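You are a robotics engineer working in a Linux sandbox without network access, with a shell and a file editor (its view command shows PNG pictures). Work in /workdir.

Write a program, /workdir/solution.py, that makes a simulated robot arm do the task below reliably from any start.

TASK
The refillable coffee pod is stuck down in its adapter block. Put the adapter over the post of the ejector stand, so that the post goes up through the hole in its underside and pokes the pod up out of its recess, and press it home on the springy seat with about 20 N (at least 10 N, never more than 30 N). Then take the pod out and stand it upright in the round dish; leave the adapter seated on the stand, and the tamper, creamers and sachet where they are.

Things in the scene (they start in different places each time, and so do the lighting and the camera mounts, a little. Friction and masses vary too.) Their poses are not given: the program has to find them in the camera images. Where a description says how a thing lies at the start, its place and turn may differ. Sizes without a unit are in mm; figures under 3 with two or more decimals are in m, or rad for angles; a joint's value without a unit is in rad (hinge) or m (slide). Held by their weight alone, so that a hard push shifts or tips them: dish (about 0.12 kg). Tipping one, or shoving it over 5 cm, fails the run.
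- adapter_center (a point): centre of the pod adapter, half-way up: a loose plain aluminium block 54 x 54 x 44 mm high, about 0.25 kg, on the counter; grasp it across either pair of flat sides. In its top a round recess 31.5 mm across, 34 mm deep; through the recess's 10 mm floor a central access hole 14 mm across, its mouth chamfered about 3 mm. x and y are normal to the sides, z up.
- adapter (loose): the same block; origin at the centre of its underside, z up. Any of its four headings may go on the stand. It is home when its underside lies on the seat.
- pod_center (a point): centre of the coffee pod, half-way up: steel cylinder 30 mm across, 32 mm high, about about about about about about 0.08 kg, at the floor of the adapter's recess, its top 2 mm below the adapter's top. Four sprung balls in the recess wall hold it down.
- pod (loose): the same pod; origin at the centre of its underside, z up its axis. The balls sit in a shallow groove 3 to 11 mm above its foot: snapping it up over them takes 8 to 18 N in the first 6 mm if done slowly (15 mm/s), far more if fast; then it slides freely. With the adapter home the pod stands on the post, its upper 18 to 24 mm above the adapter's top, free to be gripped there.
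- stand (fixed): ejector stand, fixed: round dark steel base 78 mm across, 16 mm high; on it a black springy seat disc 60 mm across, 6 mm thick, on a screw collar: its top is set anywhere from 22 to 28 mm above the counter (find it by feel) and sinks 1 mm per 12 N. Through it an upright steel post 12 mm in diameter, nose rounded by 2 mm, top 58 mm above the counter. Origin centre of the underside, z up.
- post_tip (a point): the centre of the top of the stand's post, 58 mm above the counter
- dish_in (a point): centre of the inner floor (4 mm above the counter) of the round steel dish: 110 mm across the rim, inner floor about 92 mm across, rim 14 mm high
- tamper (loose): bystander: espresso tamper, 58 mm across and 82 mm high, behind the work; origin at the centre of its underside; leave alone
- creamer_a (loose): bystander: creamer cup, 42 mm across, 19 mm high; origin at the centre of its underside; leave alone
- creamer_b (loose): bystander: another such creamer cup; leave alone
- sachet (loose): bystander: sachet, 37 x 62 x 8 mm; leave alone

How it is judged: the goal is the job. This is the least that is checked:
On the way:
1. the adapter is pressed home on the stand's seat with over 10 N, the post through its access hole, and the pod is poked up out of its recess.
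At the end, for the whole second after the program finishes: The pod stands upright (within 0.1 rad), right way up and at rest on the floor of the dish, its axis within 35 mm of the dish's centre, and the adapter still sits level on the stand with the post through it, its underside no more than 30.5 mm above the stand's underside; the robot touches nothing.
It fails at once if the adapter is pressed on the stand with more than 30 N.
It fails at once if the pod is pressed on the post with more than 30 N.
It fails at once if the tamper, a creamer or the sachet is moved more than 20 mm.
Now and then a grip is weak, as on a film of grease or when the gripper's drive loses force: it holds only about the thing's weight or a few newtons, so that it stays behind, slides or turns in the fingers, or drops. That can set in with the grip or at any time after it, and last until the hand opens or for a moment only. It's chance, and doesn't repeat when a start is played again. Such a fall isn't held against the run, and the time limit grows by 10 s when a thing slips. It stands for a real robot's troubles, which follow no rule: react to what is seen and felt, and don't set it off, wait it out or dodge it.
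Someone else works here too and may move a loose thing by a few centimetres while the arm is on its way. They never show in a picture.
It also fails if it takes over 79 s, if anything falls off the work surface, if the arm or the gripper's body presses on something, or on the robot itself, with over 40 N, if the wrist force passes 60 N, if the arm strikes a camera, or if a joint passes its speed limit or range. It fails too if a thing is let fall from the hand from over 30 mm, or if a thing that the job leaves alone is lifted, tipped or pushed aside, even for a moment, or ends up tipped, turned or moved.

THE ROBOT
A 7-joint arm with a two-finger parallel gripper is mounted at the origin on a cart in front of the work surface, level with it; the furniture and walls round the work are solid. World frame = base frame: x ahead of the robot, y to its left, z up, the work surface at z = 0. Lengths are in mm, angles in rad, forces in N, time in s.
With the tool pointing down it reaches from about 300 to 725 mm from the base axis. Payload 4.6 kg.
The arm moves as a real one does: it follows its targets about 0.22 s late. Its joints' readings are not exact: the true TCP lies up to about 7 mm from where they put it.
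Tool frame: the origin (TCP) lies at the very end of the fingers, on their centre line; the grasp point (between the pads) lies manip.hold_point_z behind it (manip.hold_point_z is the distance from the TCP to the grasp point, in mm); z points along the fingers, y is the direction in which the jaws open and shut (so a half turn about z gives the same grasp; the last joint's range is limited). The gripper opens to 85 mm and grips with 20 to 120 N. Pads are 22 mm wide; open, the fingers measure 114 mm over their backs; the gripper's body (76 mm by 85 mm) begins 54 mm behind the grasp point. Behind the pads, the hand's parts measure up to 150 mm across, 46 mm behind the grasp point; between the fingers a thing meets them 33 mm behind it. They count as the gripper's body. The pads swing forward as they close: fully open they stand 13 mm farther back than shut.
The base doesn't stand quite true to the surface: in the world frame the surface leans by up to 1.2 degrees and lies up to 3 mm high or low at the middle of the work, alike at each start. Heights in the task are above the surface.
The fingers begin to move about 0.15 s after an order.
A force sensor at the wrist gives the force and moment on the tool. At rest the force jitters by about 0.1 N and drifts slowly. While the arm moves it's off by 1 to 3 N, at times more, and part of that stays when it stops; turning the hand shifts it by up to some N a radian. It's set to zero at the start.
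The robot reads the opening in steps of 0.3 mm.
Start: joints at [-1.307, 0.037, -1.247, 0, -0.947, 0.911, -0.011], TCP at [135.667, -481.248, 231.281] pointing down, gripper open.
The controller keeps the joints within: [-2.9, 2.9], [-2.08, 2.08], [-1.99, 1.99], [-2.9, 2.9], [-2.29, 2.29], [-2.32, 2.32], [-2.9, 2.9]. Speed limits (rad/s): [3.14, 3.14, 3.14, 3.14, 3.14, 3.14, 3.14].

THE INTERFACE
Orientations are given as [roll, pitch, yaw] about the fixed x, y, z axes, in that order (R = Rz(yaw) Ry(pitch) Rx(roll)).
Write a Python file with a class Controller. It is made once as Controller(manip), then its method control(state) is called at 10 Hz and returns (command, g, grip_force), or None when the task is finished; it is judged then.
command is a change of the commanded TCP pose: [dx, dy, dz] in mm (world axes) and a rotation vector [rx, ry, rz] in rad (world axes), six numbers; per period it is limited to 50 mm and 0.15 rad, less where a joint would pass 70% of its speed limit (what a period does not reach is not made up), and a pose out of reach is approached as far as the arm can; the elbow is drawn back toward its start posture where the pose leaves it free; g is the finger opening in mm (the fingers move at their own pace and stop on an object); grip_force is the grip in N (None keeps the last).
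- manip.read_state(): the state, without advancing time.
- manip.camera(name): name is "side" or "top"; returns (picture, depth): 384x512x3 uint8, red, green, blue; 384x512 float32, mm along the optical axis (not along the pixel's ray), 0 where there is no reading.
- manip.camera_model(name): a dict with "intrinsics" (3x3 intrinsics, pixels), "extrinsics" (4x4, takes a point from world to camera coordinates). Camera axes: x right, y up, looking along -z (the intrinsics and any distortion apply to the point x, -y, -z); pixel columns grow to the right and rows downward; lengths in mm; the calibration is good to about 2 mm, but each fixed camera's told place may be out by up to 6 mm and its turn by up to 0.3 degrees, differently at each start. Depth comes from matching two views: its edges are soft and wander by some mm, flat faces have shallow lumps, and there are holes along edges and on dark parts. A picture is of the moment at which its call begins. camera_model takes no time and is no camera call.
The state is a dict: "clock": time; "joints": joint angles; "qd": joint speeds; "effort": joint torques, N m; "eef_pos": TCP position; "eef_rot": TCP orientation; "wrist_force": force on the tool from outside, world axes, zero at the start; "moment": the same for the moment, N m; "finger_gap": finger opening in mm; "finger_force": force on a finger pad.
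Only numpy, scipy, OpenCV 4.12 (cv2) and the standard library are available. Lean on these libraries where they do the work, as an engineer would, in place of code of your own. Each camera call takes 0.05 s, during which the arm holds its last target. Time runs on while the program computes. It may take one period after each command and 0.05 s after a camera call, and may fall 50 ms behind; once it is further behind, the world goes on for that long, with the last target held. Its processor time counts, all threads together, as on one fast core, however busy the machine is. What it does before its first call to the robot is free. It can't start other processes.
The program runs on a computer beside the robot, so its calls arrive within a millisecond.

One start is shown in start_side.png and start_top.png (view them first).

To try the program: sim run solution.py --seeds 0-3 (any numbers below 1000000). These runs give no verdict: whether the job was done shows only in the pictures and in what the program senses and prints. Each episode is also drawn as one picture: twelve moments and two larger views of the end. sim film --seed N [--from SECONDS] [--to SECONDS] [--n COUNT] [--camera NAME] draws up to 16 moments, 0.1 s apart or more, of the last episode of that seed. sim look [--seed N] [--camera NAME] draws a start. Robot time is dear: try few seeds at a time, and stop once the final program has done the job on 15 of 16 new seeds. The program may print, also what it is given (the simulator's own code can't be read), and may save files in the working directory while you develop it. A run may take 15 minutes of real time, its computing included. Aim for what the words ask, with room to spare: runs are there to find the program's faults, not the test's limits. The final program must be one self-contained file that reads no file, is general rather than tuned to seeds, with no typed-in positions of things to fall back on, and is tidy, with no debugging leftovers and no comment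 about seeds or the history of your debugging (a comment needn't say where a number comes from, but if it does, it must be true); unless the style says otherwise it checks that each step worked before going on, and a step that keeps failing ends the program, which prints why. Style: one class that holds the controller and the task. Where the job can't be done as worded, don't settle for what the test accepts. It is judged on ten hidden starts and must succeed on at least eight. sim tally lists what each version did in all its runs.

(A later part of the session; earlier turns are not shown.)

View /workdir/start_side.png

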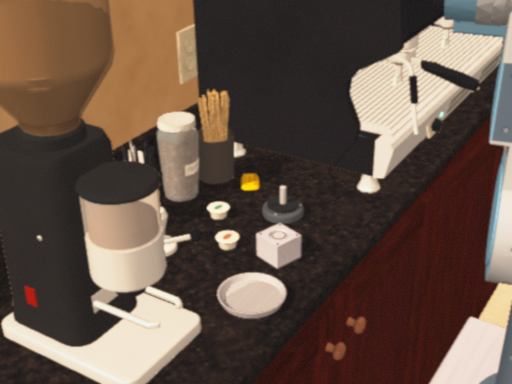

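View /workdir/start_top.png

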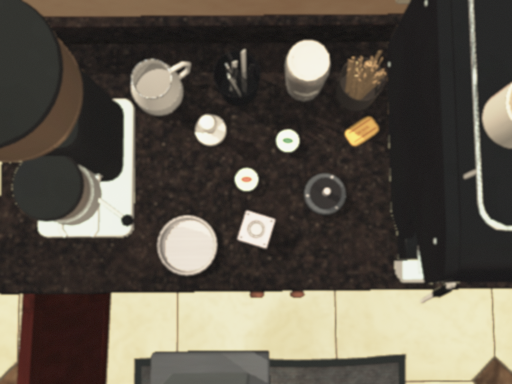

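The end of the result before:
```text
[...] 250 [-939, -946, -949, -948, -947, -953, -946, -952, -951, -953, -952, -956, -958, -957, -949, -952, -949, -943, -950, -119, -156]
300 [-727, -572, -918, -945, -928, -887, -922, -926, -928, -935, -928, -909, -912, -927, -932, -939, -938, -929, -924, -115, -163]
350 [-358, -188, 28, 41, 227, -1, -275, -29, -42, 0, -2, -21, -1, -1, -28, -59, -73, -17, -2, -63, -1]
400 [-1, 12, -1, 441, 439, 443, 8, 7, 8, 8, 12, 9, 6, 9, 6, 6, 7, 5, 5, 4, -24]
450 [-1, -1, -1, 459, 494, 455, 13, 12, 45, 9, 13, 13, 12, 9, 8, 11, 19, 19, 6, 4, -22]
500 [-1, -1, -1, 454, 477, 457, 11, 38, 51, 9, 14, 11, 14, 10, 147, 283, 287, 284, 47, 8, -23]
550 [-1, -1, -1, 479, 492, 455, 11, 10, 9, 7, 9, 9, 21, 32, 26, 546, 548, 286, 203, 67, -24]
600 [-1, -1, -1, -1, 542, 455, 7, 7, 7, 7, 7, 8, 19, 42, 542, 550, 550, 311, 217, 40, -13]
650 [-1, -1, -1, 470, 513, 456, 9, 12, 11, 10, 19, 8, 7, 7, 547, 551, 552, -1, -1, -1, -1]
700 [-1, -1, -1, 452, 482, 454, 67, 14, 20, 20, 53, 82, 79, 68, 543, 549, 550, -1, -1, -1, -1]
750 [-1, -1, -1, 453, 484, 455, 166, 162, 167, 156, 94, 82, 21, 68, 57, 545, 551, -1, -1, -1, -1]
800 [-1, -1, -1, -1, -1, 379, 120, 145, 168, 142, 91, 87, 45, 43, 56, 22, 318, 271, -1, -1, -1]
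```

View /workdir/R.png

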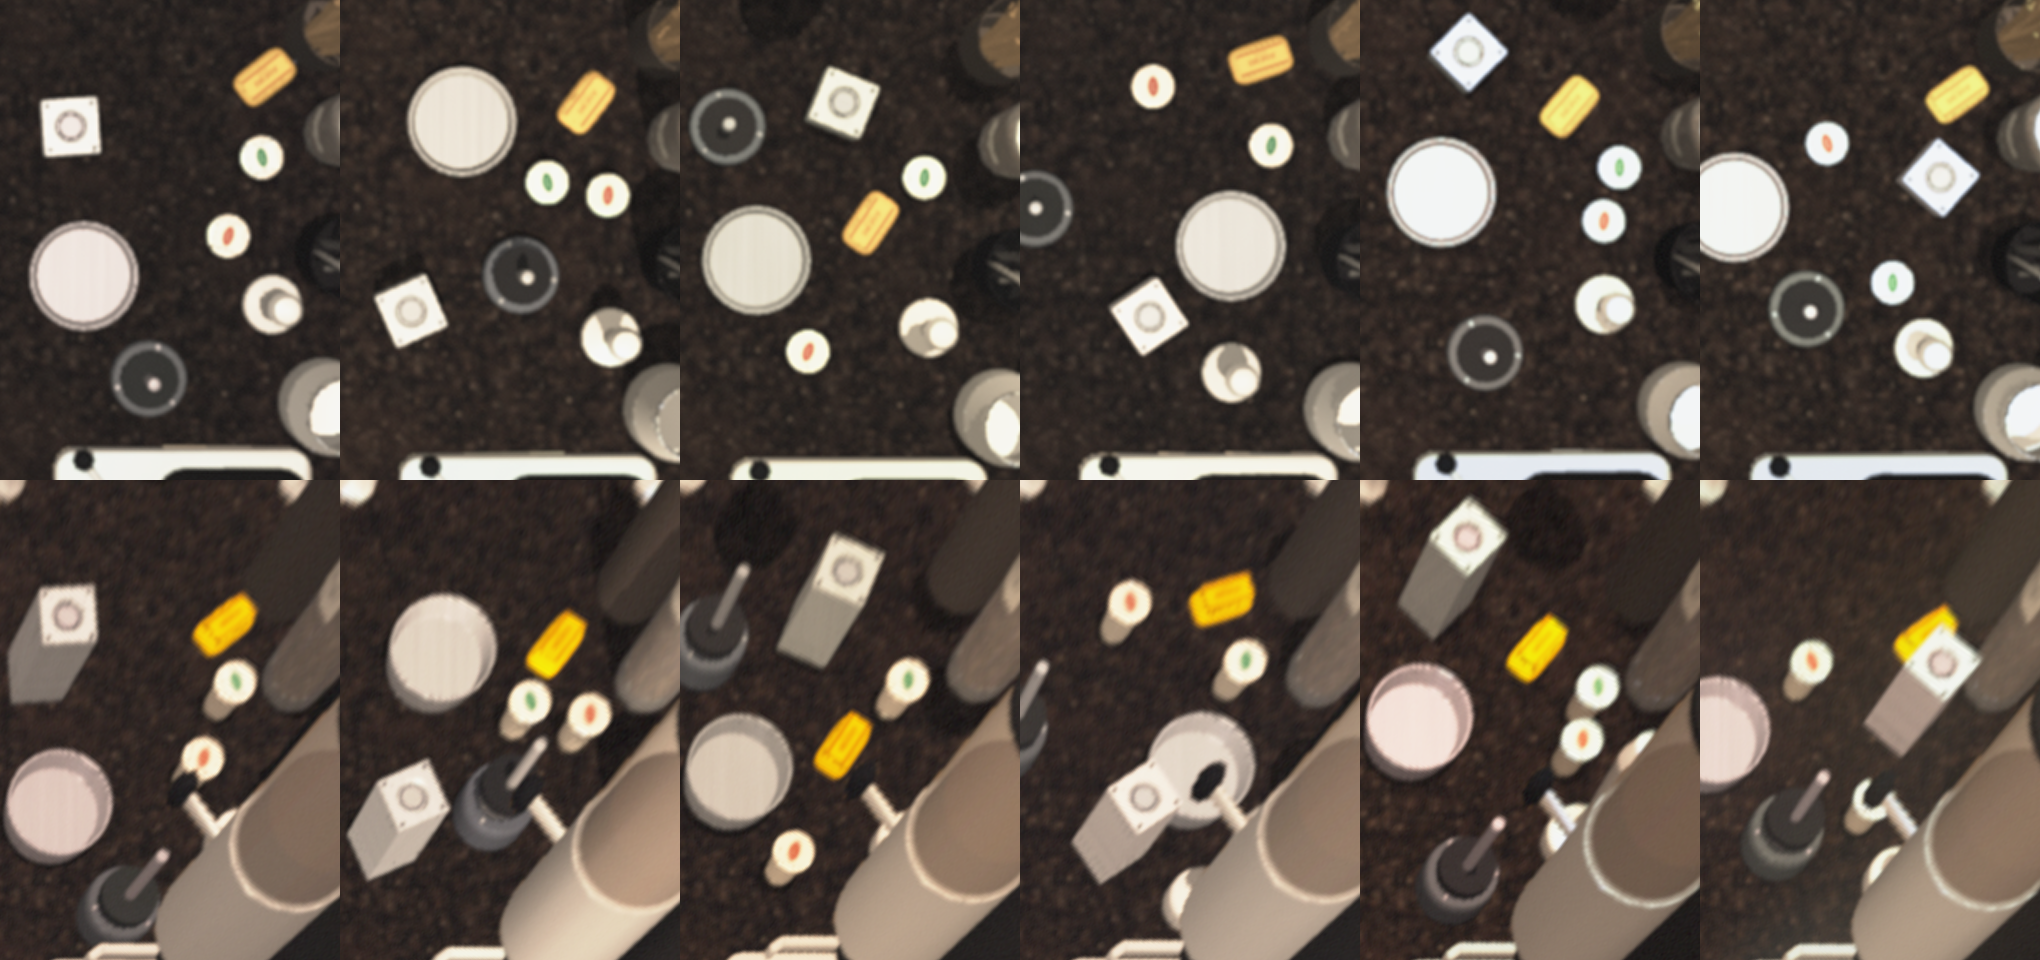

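```bash
cd /workdir; cat > base.py <<'E'
import cv2
import numpy as np
from scipy.spatial.transform import Rotation
class Base:
    def __init__(self, manip):
        cv2.setNumThreads(1)
        self.manip=manip; self.steps=self.run(); self.opening=85.; self.grip=60.; self.log=[]; self.pics=[]
        self.target=None
    def control(self, state):
        self.state=state
        self.pos=np.array(state['eef_pos']); self.rot=Rotation.from_euler('xyz',state['eef_rot'])
        self.force=np.array(state['wrist_force'])
        if self.target is None: self.target=self.pos.copy(); self.trot=self.rot
        self.log.append((dict(state),self.target.copy(),self.opening))
        c=next(self.steps,None)
        if c is None: return None
        return c,self.opening,self.grip
    def step(self,p=None,r=None):
        p=self.target if p is None else np.array(p,float); r=self.trot if r is None else r
        c=np.r_[p-self.target,(r*self.trot.inv()).as_rotvec()]
        self.target,self.trot=p,r
        yield c
    def wait(self,n):
        for _ in range(n): yield from self.step()
    def move(self,p,yaw=None,v=250):
        p0,r0=self.target.copy(),self.trot; p=np.array(p,float)
        r=r0 if yaw is None else Rotation.from_euler('xyz',[np.pi,0,yaw])
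        w=(r*r0.inv()).as_rotvec()
        n=int(max(np.linalg.norm(p-p0)/v*15,np.linalg.norm(w)/.09,3))+1
        for i in range(1,n+1):
            t=i/n;s=t*t*(3-2*t)
            yield from self.step(p0+(p-p0)*s,Rotation.from_rotvec(w*s)*r0)
    def snap(self,tag):
        self.pics.append((tag,self.state,{n:(self.manip.camera(n),self.manip.camera_model(n)) for n in('top','side')}))
E
cat base.py > ex1.py; cat >> ex1.py <<'E'
import pickle
class Controller(Base):
    def run(s):
        s.snap('start')
        yield from s.move([300,-330,200],-1.57);yield from s.move([370,-230,150]); yield from s.wait(8); s.snap('stand')
        A=[491,-253]
        yield from s.move(A+[90]); yield from s.wait(8); s.snap('hover')
        s.opening=36
        yield from s.move(A+[60]); yield from s.wait(8)
        f0=s.force.copy()
        while s.force[2]-f0[2]<2 and s.target[2]>25: yield from s.step(s.target-[0,0,.6])
        yield from s.wait(8); z=s.pos[2]; s.snap('touch')
        yield from s.move(A+[z+10]); s.opening=85; yield from s.wait(10)
        yield from s.move(A+[z-15]); yield from s.wait(5); s.opening=40; yield from s.wait(12); s.snap('g1')
        s.opening=85;yield from s.wait(8)
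        yield from s.move(A+[z+10]);yield from s.wait(3);s.snap('up')
        yield from s.move(A+[z+10],0.);yield from s.wait(5)
        yield from s.move(A+[z-15]); yield from s.wait(5); s.opening=40; yield from s.wait(12); s.snap('g2')
        yield from s.move(A+[z+65]); yield from s.wait(10); s.snap('lift')
        yield from s.move([569,-2,z+65],0.); yield from s.wait(10); s.snap('over')
        yield from s.move([569,-2,z+50],0.); yield from s.wait(10)
        f0=s.force.copy()
        while s.force[2]-f0[2]<4 and s.target[2]>z+20: yield from s.step(s.target-[0,0,.5])
        yield from s.wait(15); s.snap('post')
        pickle.dump((s.log,s.pics),open('/workdir/d/ex1.pkl','wb'))
E
sim run ex1.py --seeds 0; cat > pl.py <<'E'
import pickle,sys,numpy as np
np.set_printoptions(precision=2,suppress=True,linewidth=220)
log,pics=pickle.load(open(sys.argv[1],'rb'))[:2]
a,b=map(float,sys.argv[2:4]);k=int(sys.argv[4]) if len(sys.argv)>4 else 1
for s,t,o in log[::k]:
    if a<=s['clock']<=b: print(f"{s['clock']:.2f}",t.round(1),(s['eef_pos']-t).round(1),s['wrist_force'].round(1),(s['moment']*1000).round(0),round(o),round(s['finger_gap'],1),round(s['finger_force']))
E
python3 pl.py d/ex1.pkl 0 99; ls pics
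```

```text
seed 0: stopped at 3.95 s: the arm or the gripper's body pressed on something with over 40 N (arm wrist1 on espresso_machine_c12) (3.95 s)
  peaks (forces smoothed over 0.04 s; joint_speed as a share of its limit): {'wrist_N': 1.17, 'joint_speed': 0.24}
seed 0 drawn, picture: /workdir/pics/film_7_0.png
1 run
film_7_0.png
Traceback (most recent call last):
  File "/workdir/pl.py", line 3, in <module>
    log,pics=pickle.load(open(sys.argv[1],'rb'))[:2]
                         ~~~~^^^^^^^^^^^^^^^^^^
FileNotFoundError: [Errno 2] No such file or directory: 'd/ex1.pkl'
```

View /workdir/pics/film_7_0.png

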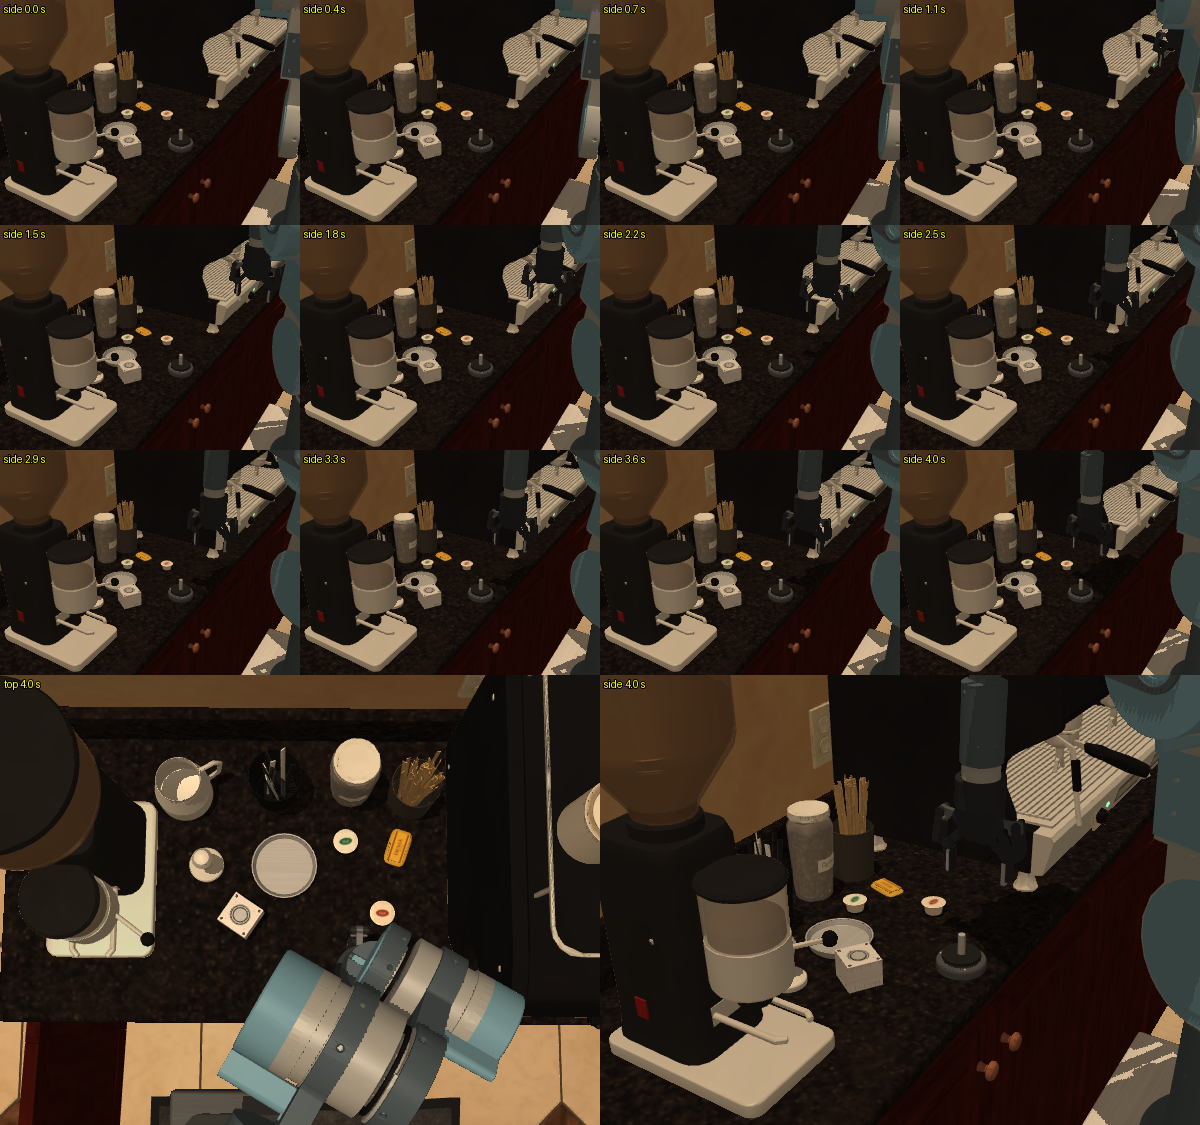

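```bash
cd /workdir; sim look --seed 0 --camera overview; cat base.py > ex2.py; cat >> ex2.py <<'E'
import pickle
class Controller(Base):
    def mv(s,p,tx,ty,yaw):
        p0,r0=s.target.copy(),s.trot; p=np.array(p,float)
        r=Rotation.from_rotvec([tx,ty,0])*Rotation.from_euler('xyz',[np.pi,0,yaw])
        w=(r*r0.inv()).as_rotvec()
        n=int(max(np.linalg.norm(p-p0)/250*15,np.linalg.norm(w)/.06,3))+1
        for i in range(1,n+1):
            t=i/n;q=t*t*(3-2*t)
            yield from s.step(p0+(p-p0)*q,Rotation.from_rotvec(w*q)*r0)
        yield from s.wait(8); s.snap('')
        pickle.dump((s.log,s.pics),open('/workdir/d/ex2.pkl','wb'))
    def run(s):
        s.snap('start')
        yield from s.move([300,-300,220],-.8)
        yield from s.mv([400,-130,150],0,0,-.3)
        yield from s.mv([500,-130,110],0,0,-.3)
        yield from s.mv([600,-130,110],0,0,-.3)
        yield from s.mv([600,-130,110],0,0,1.2)
        yield from s.mv([600,-130,110],0,-.4,-.3)
        yield from s.mv([500,-130,110],0,-.4,-.3)
        yield from s.mv([500,-200,110],-.3,0,-.3)
        yield from s.mv([500,-280,110],-.4,0,-.3)
        yield from s.mv([500,-280,110],-.4,-.3,-1.5)
        yield from s.mv([450,-50,110],.2,0,-1.5)
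        yield from s.mv([380,-50,100],0,0,-1.5)
E
sim run ex2.py --seeds 0; python3 pl.py d/ex2.pkl 0 7; python3 - <<'E'
import pickle,numpy as np,cv2
np.set_printoptions(precision=2,suppress=True,linewidth=200)
log,pics=pickle.load(open('d/ex2.pkl','rb'))
for t,s,p in pics: print(s['clock'],s['joints'],s['eef_pos'],s['wrist_force'],s['moment'])
I=[p['top'][0][0][...,::-1] for t,s,p in pics];J=[p['side'][0][0][...,::-1] for t,s,p in pics]
for n,L in(('A',I),('B',J)):
  L=L+[L[0]*0]*(12-len(L))
  cv2.imwrite(n+'.png',np.vstack([np.hstack(L[i:i+4]) for i in(0,4,8)]))
E
```

View /workdir/A.png

View /workdir/B.png

```text
seed 0: ran (27.0 s)
  peaks (forces smoothed over 0.04 s; joint_speed as a share of its limit): {'wrist_N': 0.75, 'joint_speed': 0.27}
seed 0 drawn, picture: /workdir/pics/film_8_0.png
1 run
0.00 [ 135.7 -481.1  231.1] [0. 0. 0.] [0. 0. 0.] [-3. -2. -5.] 85 85.4 0
0.20 [ 137.7 -478.8  231. ] [-2.1 -2.3  0.2] [-0.2 -0.1 -0.2] [-3.  8.  6.] 85 85.4 0
0.30 [ 143.6 -472.3  230.6] [-7.2 -8.4  1. ] [-0.5 -0.3  0.2] [-33.   7.  -7.] 85 84.9 0
0.40 [ 152.7 -462.3  230. ] [-13.4 -15.3   1.5] [-0.9 -0.3  0.4] [-19.  26.   4.] 85 84.9 0
0.50 [ 164.5 -449.3  229.2] [-19.3 -21.7   1.7] [-0.6 -0.3  0.3] [-28.  36.  -9.] 85 84.9 0
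0.60 [ 178.3 -434.2  228.2] [-24.3 -27.4   2. ] [-1.3 -0.4 -0. ] [-34.  27.  -9.] 85 84.9 0
0.70 [ 193.5 -417.4  227.2] [-28.1 -31.9   2.3] [-1.5 -0.3  0.1] [-13.  38.   4.] 85 84.9 0
0.80 [ 209.6 -399.6  226.1] [-30.9 -35.2   2.6] [-1.4  0.1 -0.4] [-8. 32. -4.] 85 84.9 0
0.90 [ 226.  -381.5  225. ] [-32.6 -37.3   2.7] [-1.6 -0.6 -0.2] [-4. 25. 14.] 85 84.9 0
1.00 [ 242.2 -363.8  223.9] [-33.  -37.9   2.8] [-0.9  0.2 -0.7] [-1. 34. -3.] 85 84.9 0
1.10 [ 257.4 -347.   222.9] [-32.3 -37.2   2.7] [-1.2  0.  -0.3] [ 0. 45.  9.] 85 84.9 0
1.20 [ 271.2 -331.8  221.9] [-30.4 -35.    2.6] [-0.7  1.  -0.4] [-10.  52.   8.] 85 84.9 0
1.30 [ 282.9 -318.8  221.2] [-27.3 -31.5   2.3] [-2.6 -0.1 -0.3] [ 0. 58. 16.] 85 84.9 0
1.40 [ 292.  -308.8  220.5] [-23.  -26.5   2. ] [-1.7  1.3 -0.5] [16. 54. 19.] 85 84.9 0
1.50 [ 297.9 -302.3  220.1] [-17.5 -20.2   1.6] [-1.6  0.9 -0.1] [23. 52. 13.] 85 84.9 0
1.60 [ 300. -300.  220.] [-10.8 -12.4   1.1] [-1.9  1.  -0. ] [22. 53. 12.] 85 84.9 0
1.70 [ 301.7 -297.1  218.8] [-6.6 -8.7  1.8] [-2.   0.  -0.2] [15. 82.  9.] 85 84.9 0
1.80 [ 306.4 -289.2  215.5] [ -7.7 -12.2   4.4] [-2.6 -0.1  0. ] [-10.  75.  10.] 85 84.9 0
1.90 [ 313.5 -277.   210.5] [-11.2 -19.    7.6] [-2.2 -0.5  0.2] [-22.  93.  14.] 85 84.9 0
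2.00 [ 322.6 -261.6  204.2] [-15.2 -26.2  10.7] [-2.6 -0.8  0.4] [-16.  97.   9.] 85 84.9 0
2.10 [ 333.  -243.9  196.9] [-18.6 -32.3  13.3] [-3.  -0.6  0.8] [-30. 105.   4.] 85 84.9 0
2.20 [ 344.2 -224.8  189. ] [-21.1 -37.   15.2] [-3.9 -1.   0.2] [-24. 106.  18.] 85 84.9 0
2.30 [ 355.8 -205.2  181. ] [-22.6 -39.8  16.4] [-3.1  0.3  0.7] [-31. 114.   8.] 85 84.9 0
2.40 [ 367.  -186.1  173.1] [-23.1 -40.7  16.7] [-3.1 -0.7 -0.6] [-19. 111.  21.] 85 84.9 0
2.50 [ 377.4 -168.4  165.8] [-23.  -39.3  16.1] [-4.  -0.7 -0.3] [-17. 110.  26.] 85 84.9 0
2.60 [ 386.5 -153.   159.5] [-21.1 -36.4  15.2] [-3.9 -1.4  0. ] [-13. 102.  15.] 85 84.9 0
2.70 [ 393.6 -140.8  154.5] [-18.2 -31.3  13.2] [-3.7  0.  -0.8] [-14. 103.  16.] 85 84.9 0
2.80 [ 398.3 -132.9  151.2] [-14.2 -24.2  10.3] [-3.  -0.8 -1. ] [ -9. 114.  29.] 85 84.9 0
2.90 [ 400. -130.  150.] [ -9.1 -15.1   6.6] [-3.4 -1.3  0.1] [ -8. 116.  43.] 85 84.9 0
3.00 [ 400. -130.  150.] [-4.4 -7.1  3.3] [-4.3 -1.9  0.1] [ -5. 116.  18.] 85 84.9 0
3.10 [ 400. -130.  150.] [-1.9 -3.1  1.5] [-3.7 -0.6  0.1] [-30. 121.  22.] 85 84.9 0
3.20 [ 400. -130.  150.] [-0.9 -1.3  0.8] [-4.3 -1.5 -0. ] [-34. 140.  26.] 85 84.9 0
3.30 [ 400. -130.  150.] [-0.4 -0.7  0.5] [-4.1 -1.4 -0. ] [-37. 141.  35.] 85 84.9 0
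3.40 [ 400. -130.  150.] [-0.2 -0.4  0.3] [-4.3 -1.4  0.1] [-37. 138.  45.] 85 84.9 0
3.50 [ 400. -130.  150.] [-0.1 -0.3  0.3] [-4.2 -1.2 -0. ] [-37. 142.  20.] 85 84.9 0
3.60 [ 400. -130.  150.] [ 0.  -0.2  0.2] [-4.5 -1.3 -0. ] [-37. 134.  36.] 85 84.9 0
3.70 [ 400. -130.  150.] [ 0.1 -0.2  0.2] [-4.4 -1.3 -0. ] [-36. 146.  32.] 85 84.9 0
3.90 [ 405.5 -130.   147.8] [-5.3 -0.1  2.2] [-4.3 -1.7  0.1] [-51. 149.  36.] 85 84.9 0
4.00 [ 419.8 -130.   142.1] [-17.8   0.    6.5] [-5.3 -1.   0. ] [-40. 176.  36.] 85 84.9 0
4.10 [ 439.4 -130.   134.3] [-30.1  -0.1  11.8] [-4.7 -1.7  0.3] [-46. 182.  41.] 85 84.9 0
4.20 [ 460.6 -130.   125.7] [-38.3  -0.3  15.5] [-4.2 -1.9  0.8] [-33. 159.  34.] 85 84.9 0
4.30 [ 480.2 -130.   117.9] [-40.7  -0.5  16.7] [-4.2 -1.6  0.6] [-41. 153.  31.] 85 84.9 0
4.40 [ 494.5 -130.   112.2] [-36.1  -0.5  14.9] [-4.9 -0.9  0.1] [-43. 130.  28.] 85 84.9 0
4.50 [ 500. -130.  110.] [-24.4  -0.5  10. ] [-3.6 -1.2 -0.6] [-38.  99.  29.] 85 84.9 0
4.60 [ 500. -130.  110.] [-11.8  -0.3   4.6] [-3.2 -0.9 -0.3] [-46.  90.  39.] 85 84.9 0
4.70 [ 500. -130.  110.] [-5.2 -0.2  1.7] [-4.1 -1.5 -0. ] [-39. 111.  26.] 85 84.9 0
4.80 [ 500. -130.  110.] [-2.3 -0.1  0.8] [-4.1 -1.3 -0.3] [-36. 138.  33.] 85 84.9 0
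4.90 [ 500. -130.  110.] [-0.9 -0.2  0.5] [-4.  -1.3 -0. ] [-44. 126.  23.] 85 84.9 0
5.00 [ 500. -130.  110.] [-0.4 -0.2  0.4] [-4.3 -1.2  0.1] [-32. 136.  27.] 85 84.9 0
5.10 [ 500. -130.  110.] [-0.2 -0.2  0.3] [-4.3 -1.3 -0.1] [-45. 141.  29.] 85 84.9 0
5.20 [ 500. -130.  110.] [-0.1 -0.2  0.2] [-4.5 -1.3 -0.3] [-32. 129.  24.] 85 84.9 0
5.30 [ 500. -130.  110.] [-0.  -0.2  0.2] [-4.2 -1.2 -0.2] [-44. 141.  29.] 85 84.9 0
5.50 [ 505.5 -130.   110. ] [-5.4 -0.2  0.2] [-4.7 -1.4 -0.2] [-31. 162.  35.] 85 84.9 0
5.60 [ 519.8 -130.   110. ] [-17.6  -0.1   0.2] [-5.1 -1.4  0.1] [-31. 179.  39.] 85 84.9 0
5.70 [ 539.4 -130.   110. ] [-29.9  -0.2   0.4] [-5.  -1.4  0.4] [-34. 181.  18.] 85 84.9 0
5.80 [ 560.6 -130.   110. ] [-38.2  -0.3   0.6] [-4.3 -1.4  0.2] [-29. 165.  25.] 85 84.9 0
5.90 [ 580.2 -130.   110. ] [-40.5  -0.4   0.7] [-4.4 -2.3  0.7] [-43. 147.  25.] 85 84.9 0
6.00 [ 594.5 -130.   110. ] [-35.8  -0.5   0.8] [-3.2 -0.8  0.8] [-32. 122.  21.] 85 84.9 0
6.10 [ 600. -130.  110.] [-24.   -0.4   0.6] [-3.4 -0.8  0.5] [-40. 117.  24.] 85 84.9 0
6.20 [ 600. -130.  110.] [-11.4  -0.3   0.3] [-3.8 -1.3  0.3] [-34.  86.  15.] 85 84.9 0
6.30 [ 600. -130.  110.] [-4.8 -0.2  0.1] [-4.3 -1.7 -0. ] [-21. 114.  34.] 85 84.9 0
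6.40 [ 600. -130.  110.] [-2.1 -0.1  0.1] [-4.2 -1.4 -0.2] [-32. 127.  24.] 85 84.9 0
6.50 [ 600. -130.  110.] [-0.9 -0.2  0.2] [-4.3 -1.1  0. ] [-35. 141.  29.] 85 84.9 0
6.60 [ 600. -130.  110.] [-0.4 -0.2  0.3] [-4.3 -1.4  0.1] [-43. 132.  15.] 85 84.9 0
6.70 [ 600. -130.  110.] [-0.2 -0.2  0.3] [-4.2 -1.2  0.1] [-47. 148.  40.] 85 84.9 0
6.80 [ 600. -130.  110.] [-0.  -0.2  0.2] [-4.3 -1.2  0.2] [-28. 132.  22.] 85 84.9 0
6.90 [ 600. -130.  110.] [ 0.  -0.2  0.2] [-4.5 -1.4  0.3] [-31. 141.  34.] 85 84.9 0
0.0 [-1.31  0.04 -1.25  0.   -0.95  0.91 -0.01] [ 135.66 -481.12  231.11] [0. 0. 0.] [-0. -0. -0.]
3.7 [-0.33 -0.21 -1.63  0.   -1.04  0.68 -0.03] [ 400.08 -130.17  150.19] [-4.35 -1.3  -0.03] [-0.04  0.15  0.03]
5.3 [-0.27  0.1  -1.44 -0.   -0.87  0.72  0.03] [ 499.96 -130.16  110.22] [-4.2  -1.16 -0.16] [-0.04  0.14  0.03]
6.9 [-0.22  0.41 -1.11 -0.   -0.74  0.88  0.08] [ 600.04 -130.17  110.24] [-4.53 -1.42  0.26] [-0.03  0.14  0.03]
10.4 [-0.22  0.41 -1.11  0.   -0.74  0.88 -1.42] [ 600.03 -130.05  110.17] [-4.37 -7.55  0.04] [-0.24  0.14  0.08]
13.9 [-0.32 -0.06 -1.68  0.13 -0.76  0.38 -0.05] [ 600.25 -130.21  110.27] [-3.85 -1.37 -1.04] [-0.03  0.39  0.  ]
15.5 [-0.41 -0.38 -1.93  0.17 -0.93  0.29 -0.14] [ 500.07 -130.16  110.16] [-3.48 -1.5  -1.3 ] [-0.05  0.38  0.02]
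17.3 [-0.13  0.08 -1.51 -0.3  -0.86  0.65  0.18] [ 499.99 -200.08  110.17] [-4.32 -1.67 -0.89] [ 0.15  0.14 -0.02]
18.7 [-0.2   0.12 -1.51 -0.4  -0.82  0.61  0.14] [ 500.14 -280.03  110.16] [-3.97 -1.69 -1.2 ] [ 0.22  0.15 -0.03]
21.8 [-0.27 -0.23 -1.88 -0.33 -0.82  0.28  1.32] [ 500.05 -280.11  110.17] [ 1.38 -0.52 -1.02] [0.26 0.18 0.01]
24.2 [-0.33 -0.04 -1.59  0.19 -0.97  0.69  1.19] [449.99 -50.2  110.17] [ 1.07 -0.27  0.84] [-0.14 -0.06 -0.01]
25.6 [-0.15 -0.32 -1.82 -0.   -1.07  0.56  1.35] [380.07 -50.09 100.16] [ 0.96 -0.33  0.03] [-0.01 -0.04 -0.01]
refused: cameras: side, top
```

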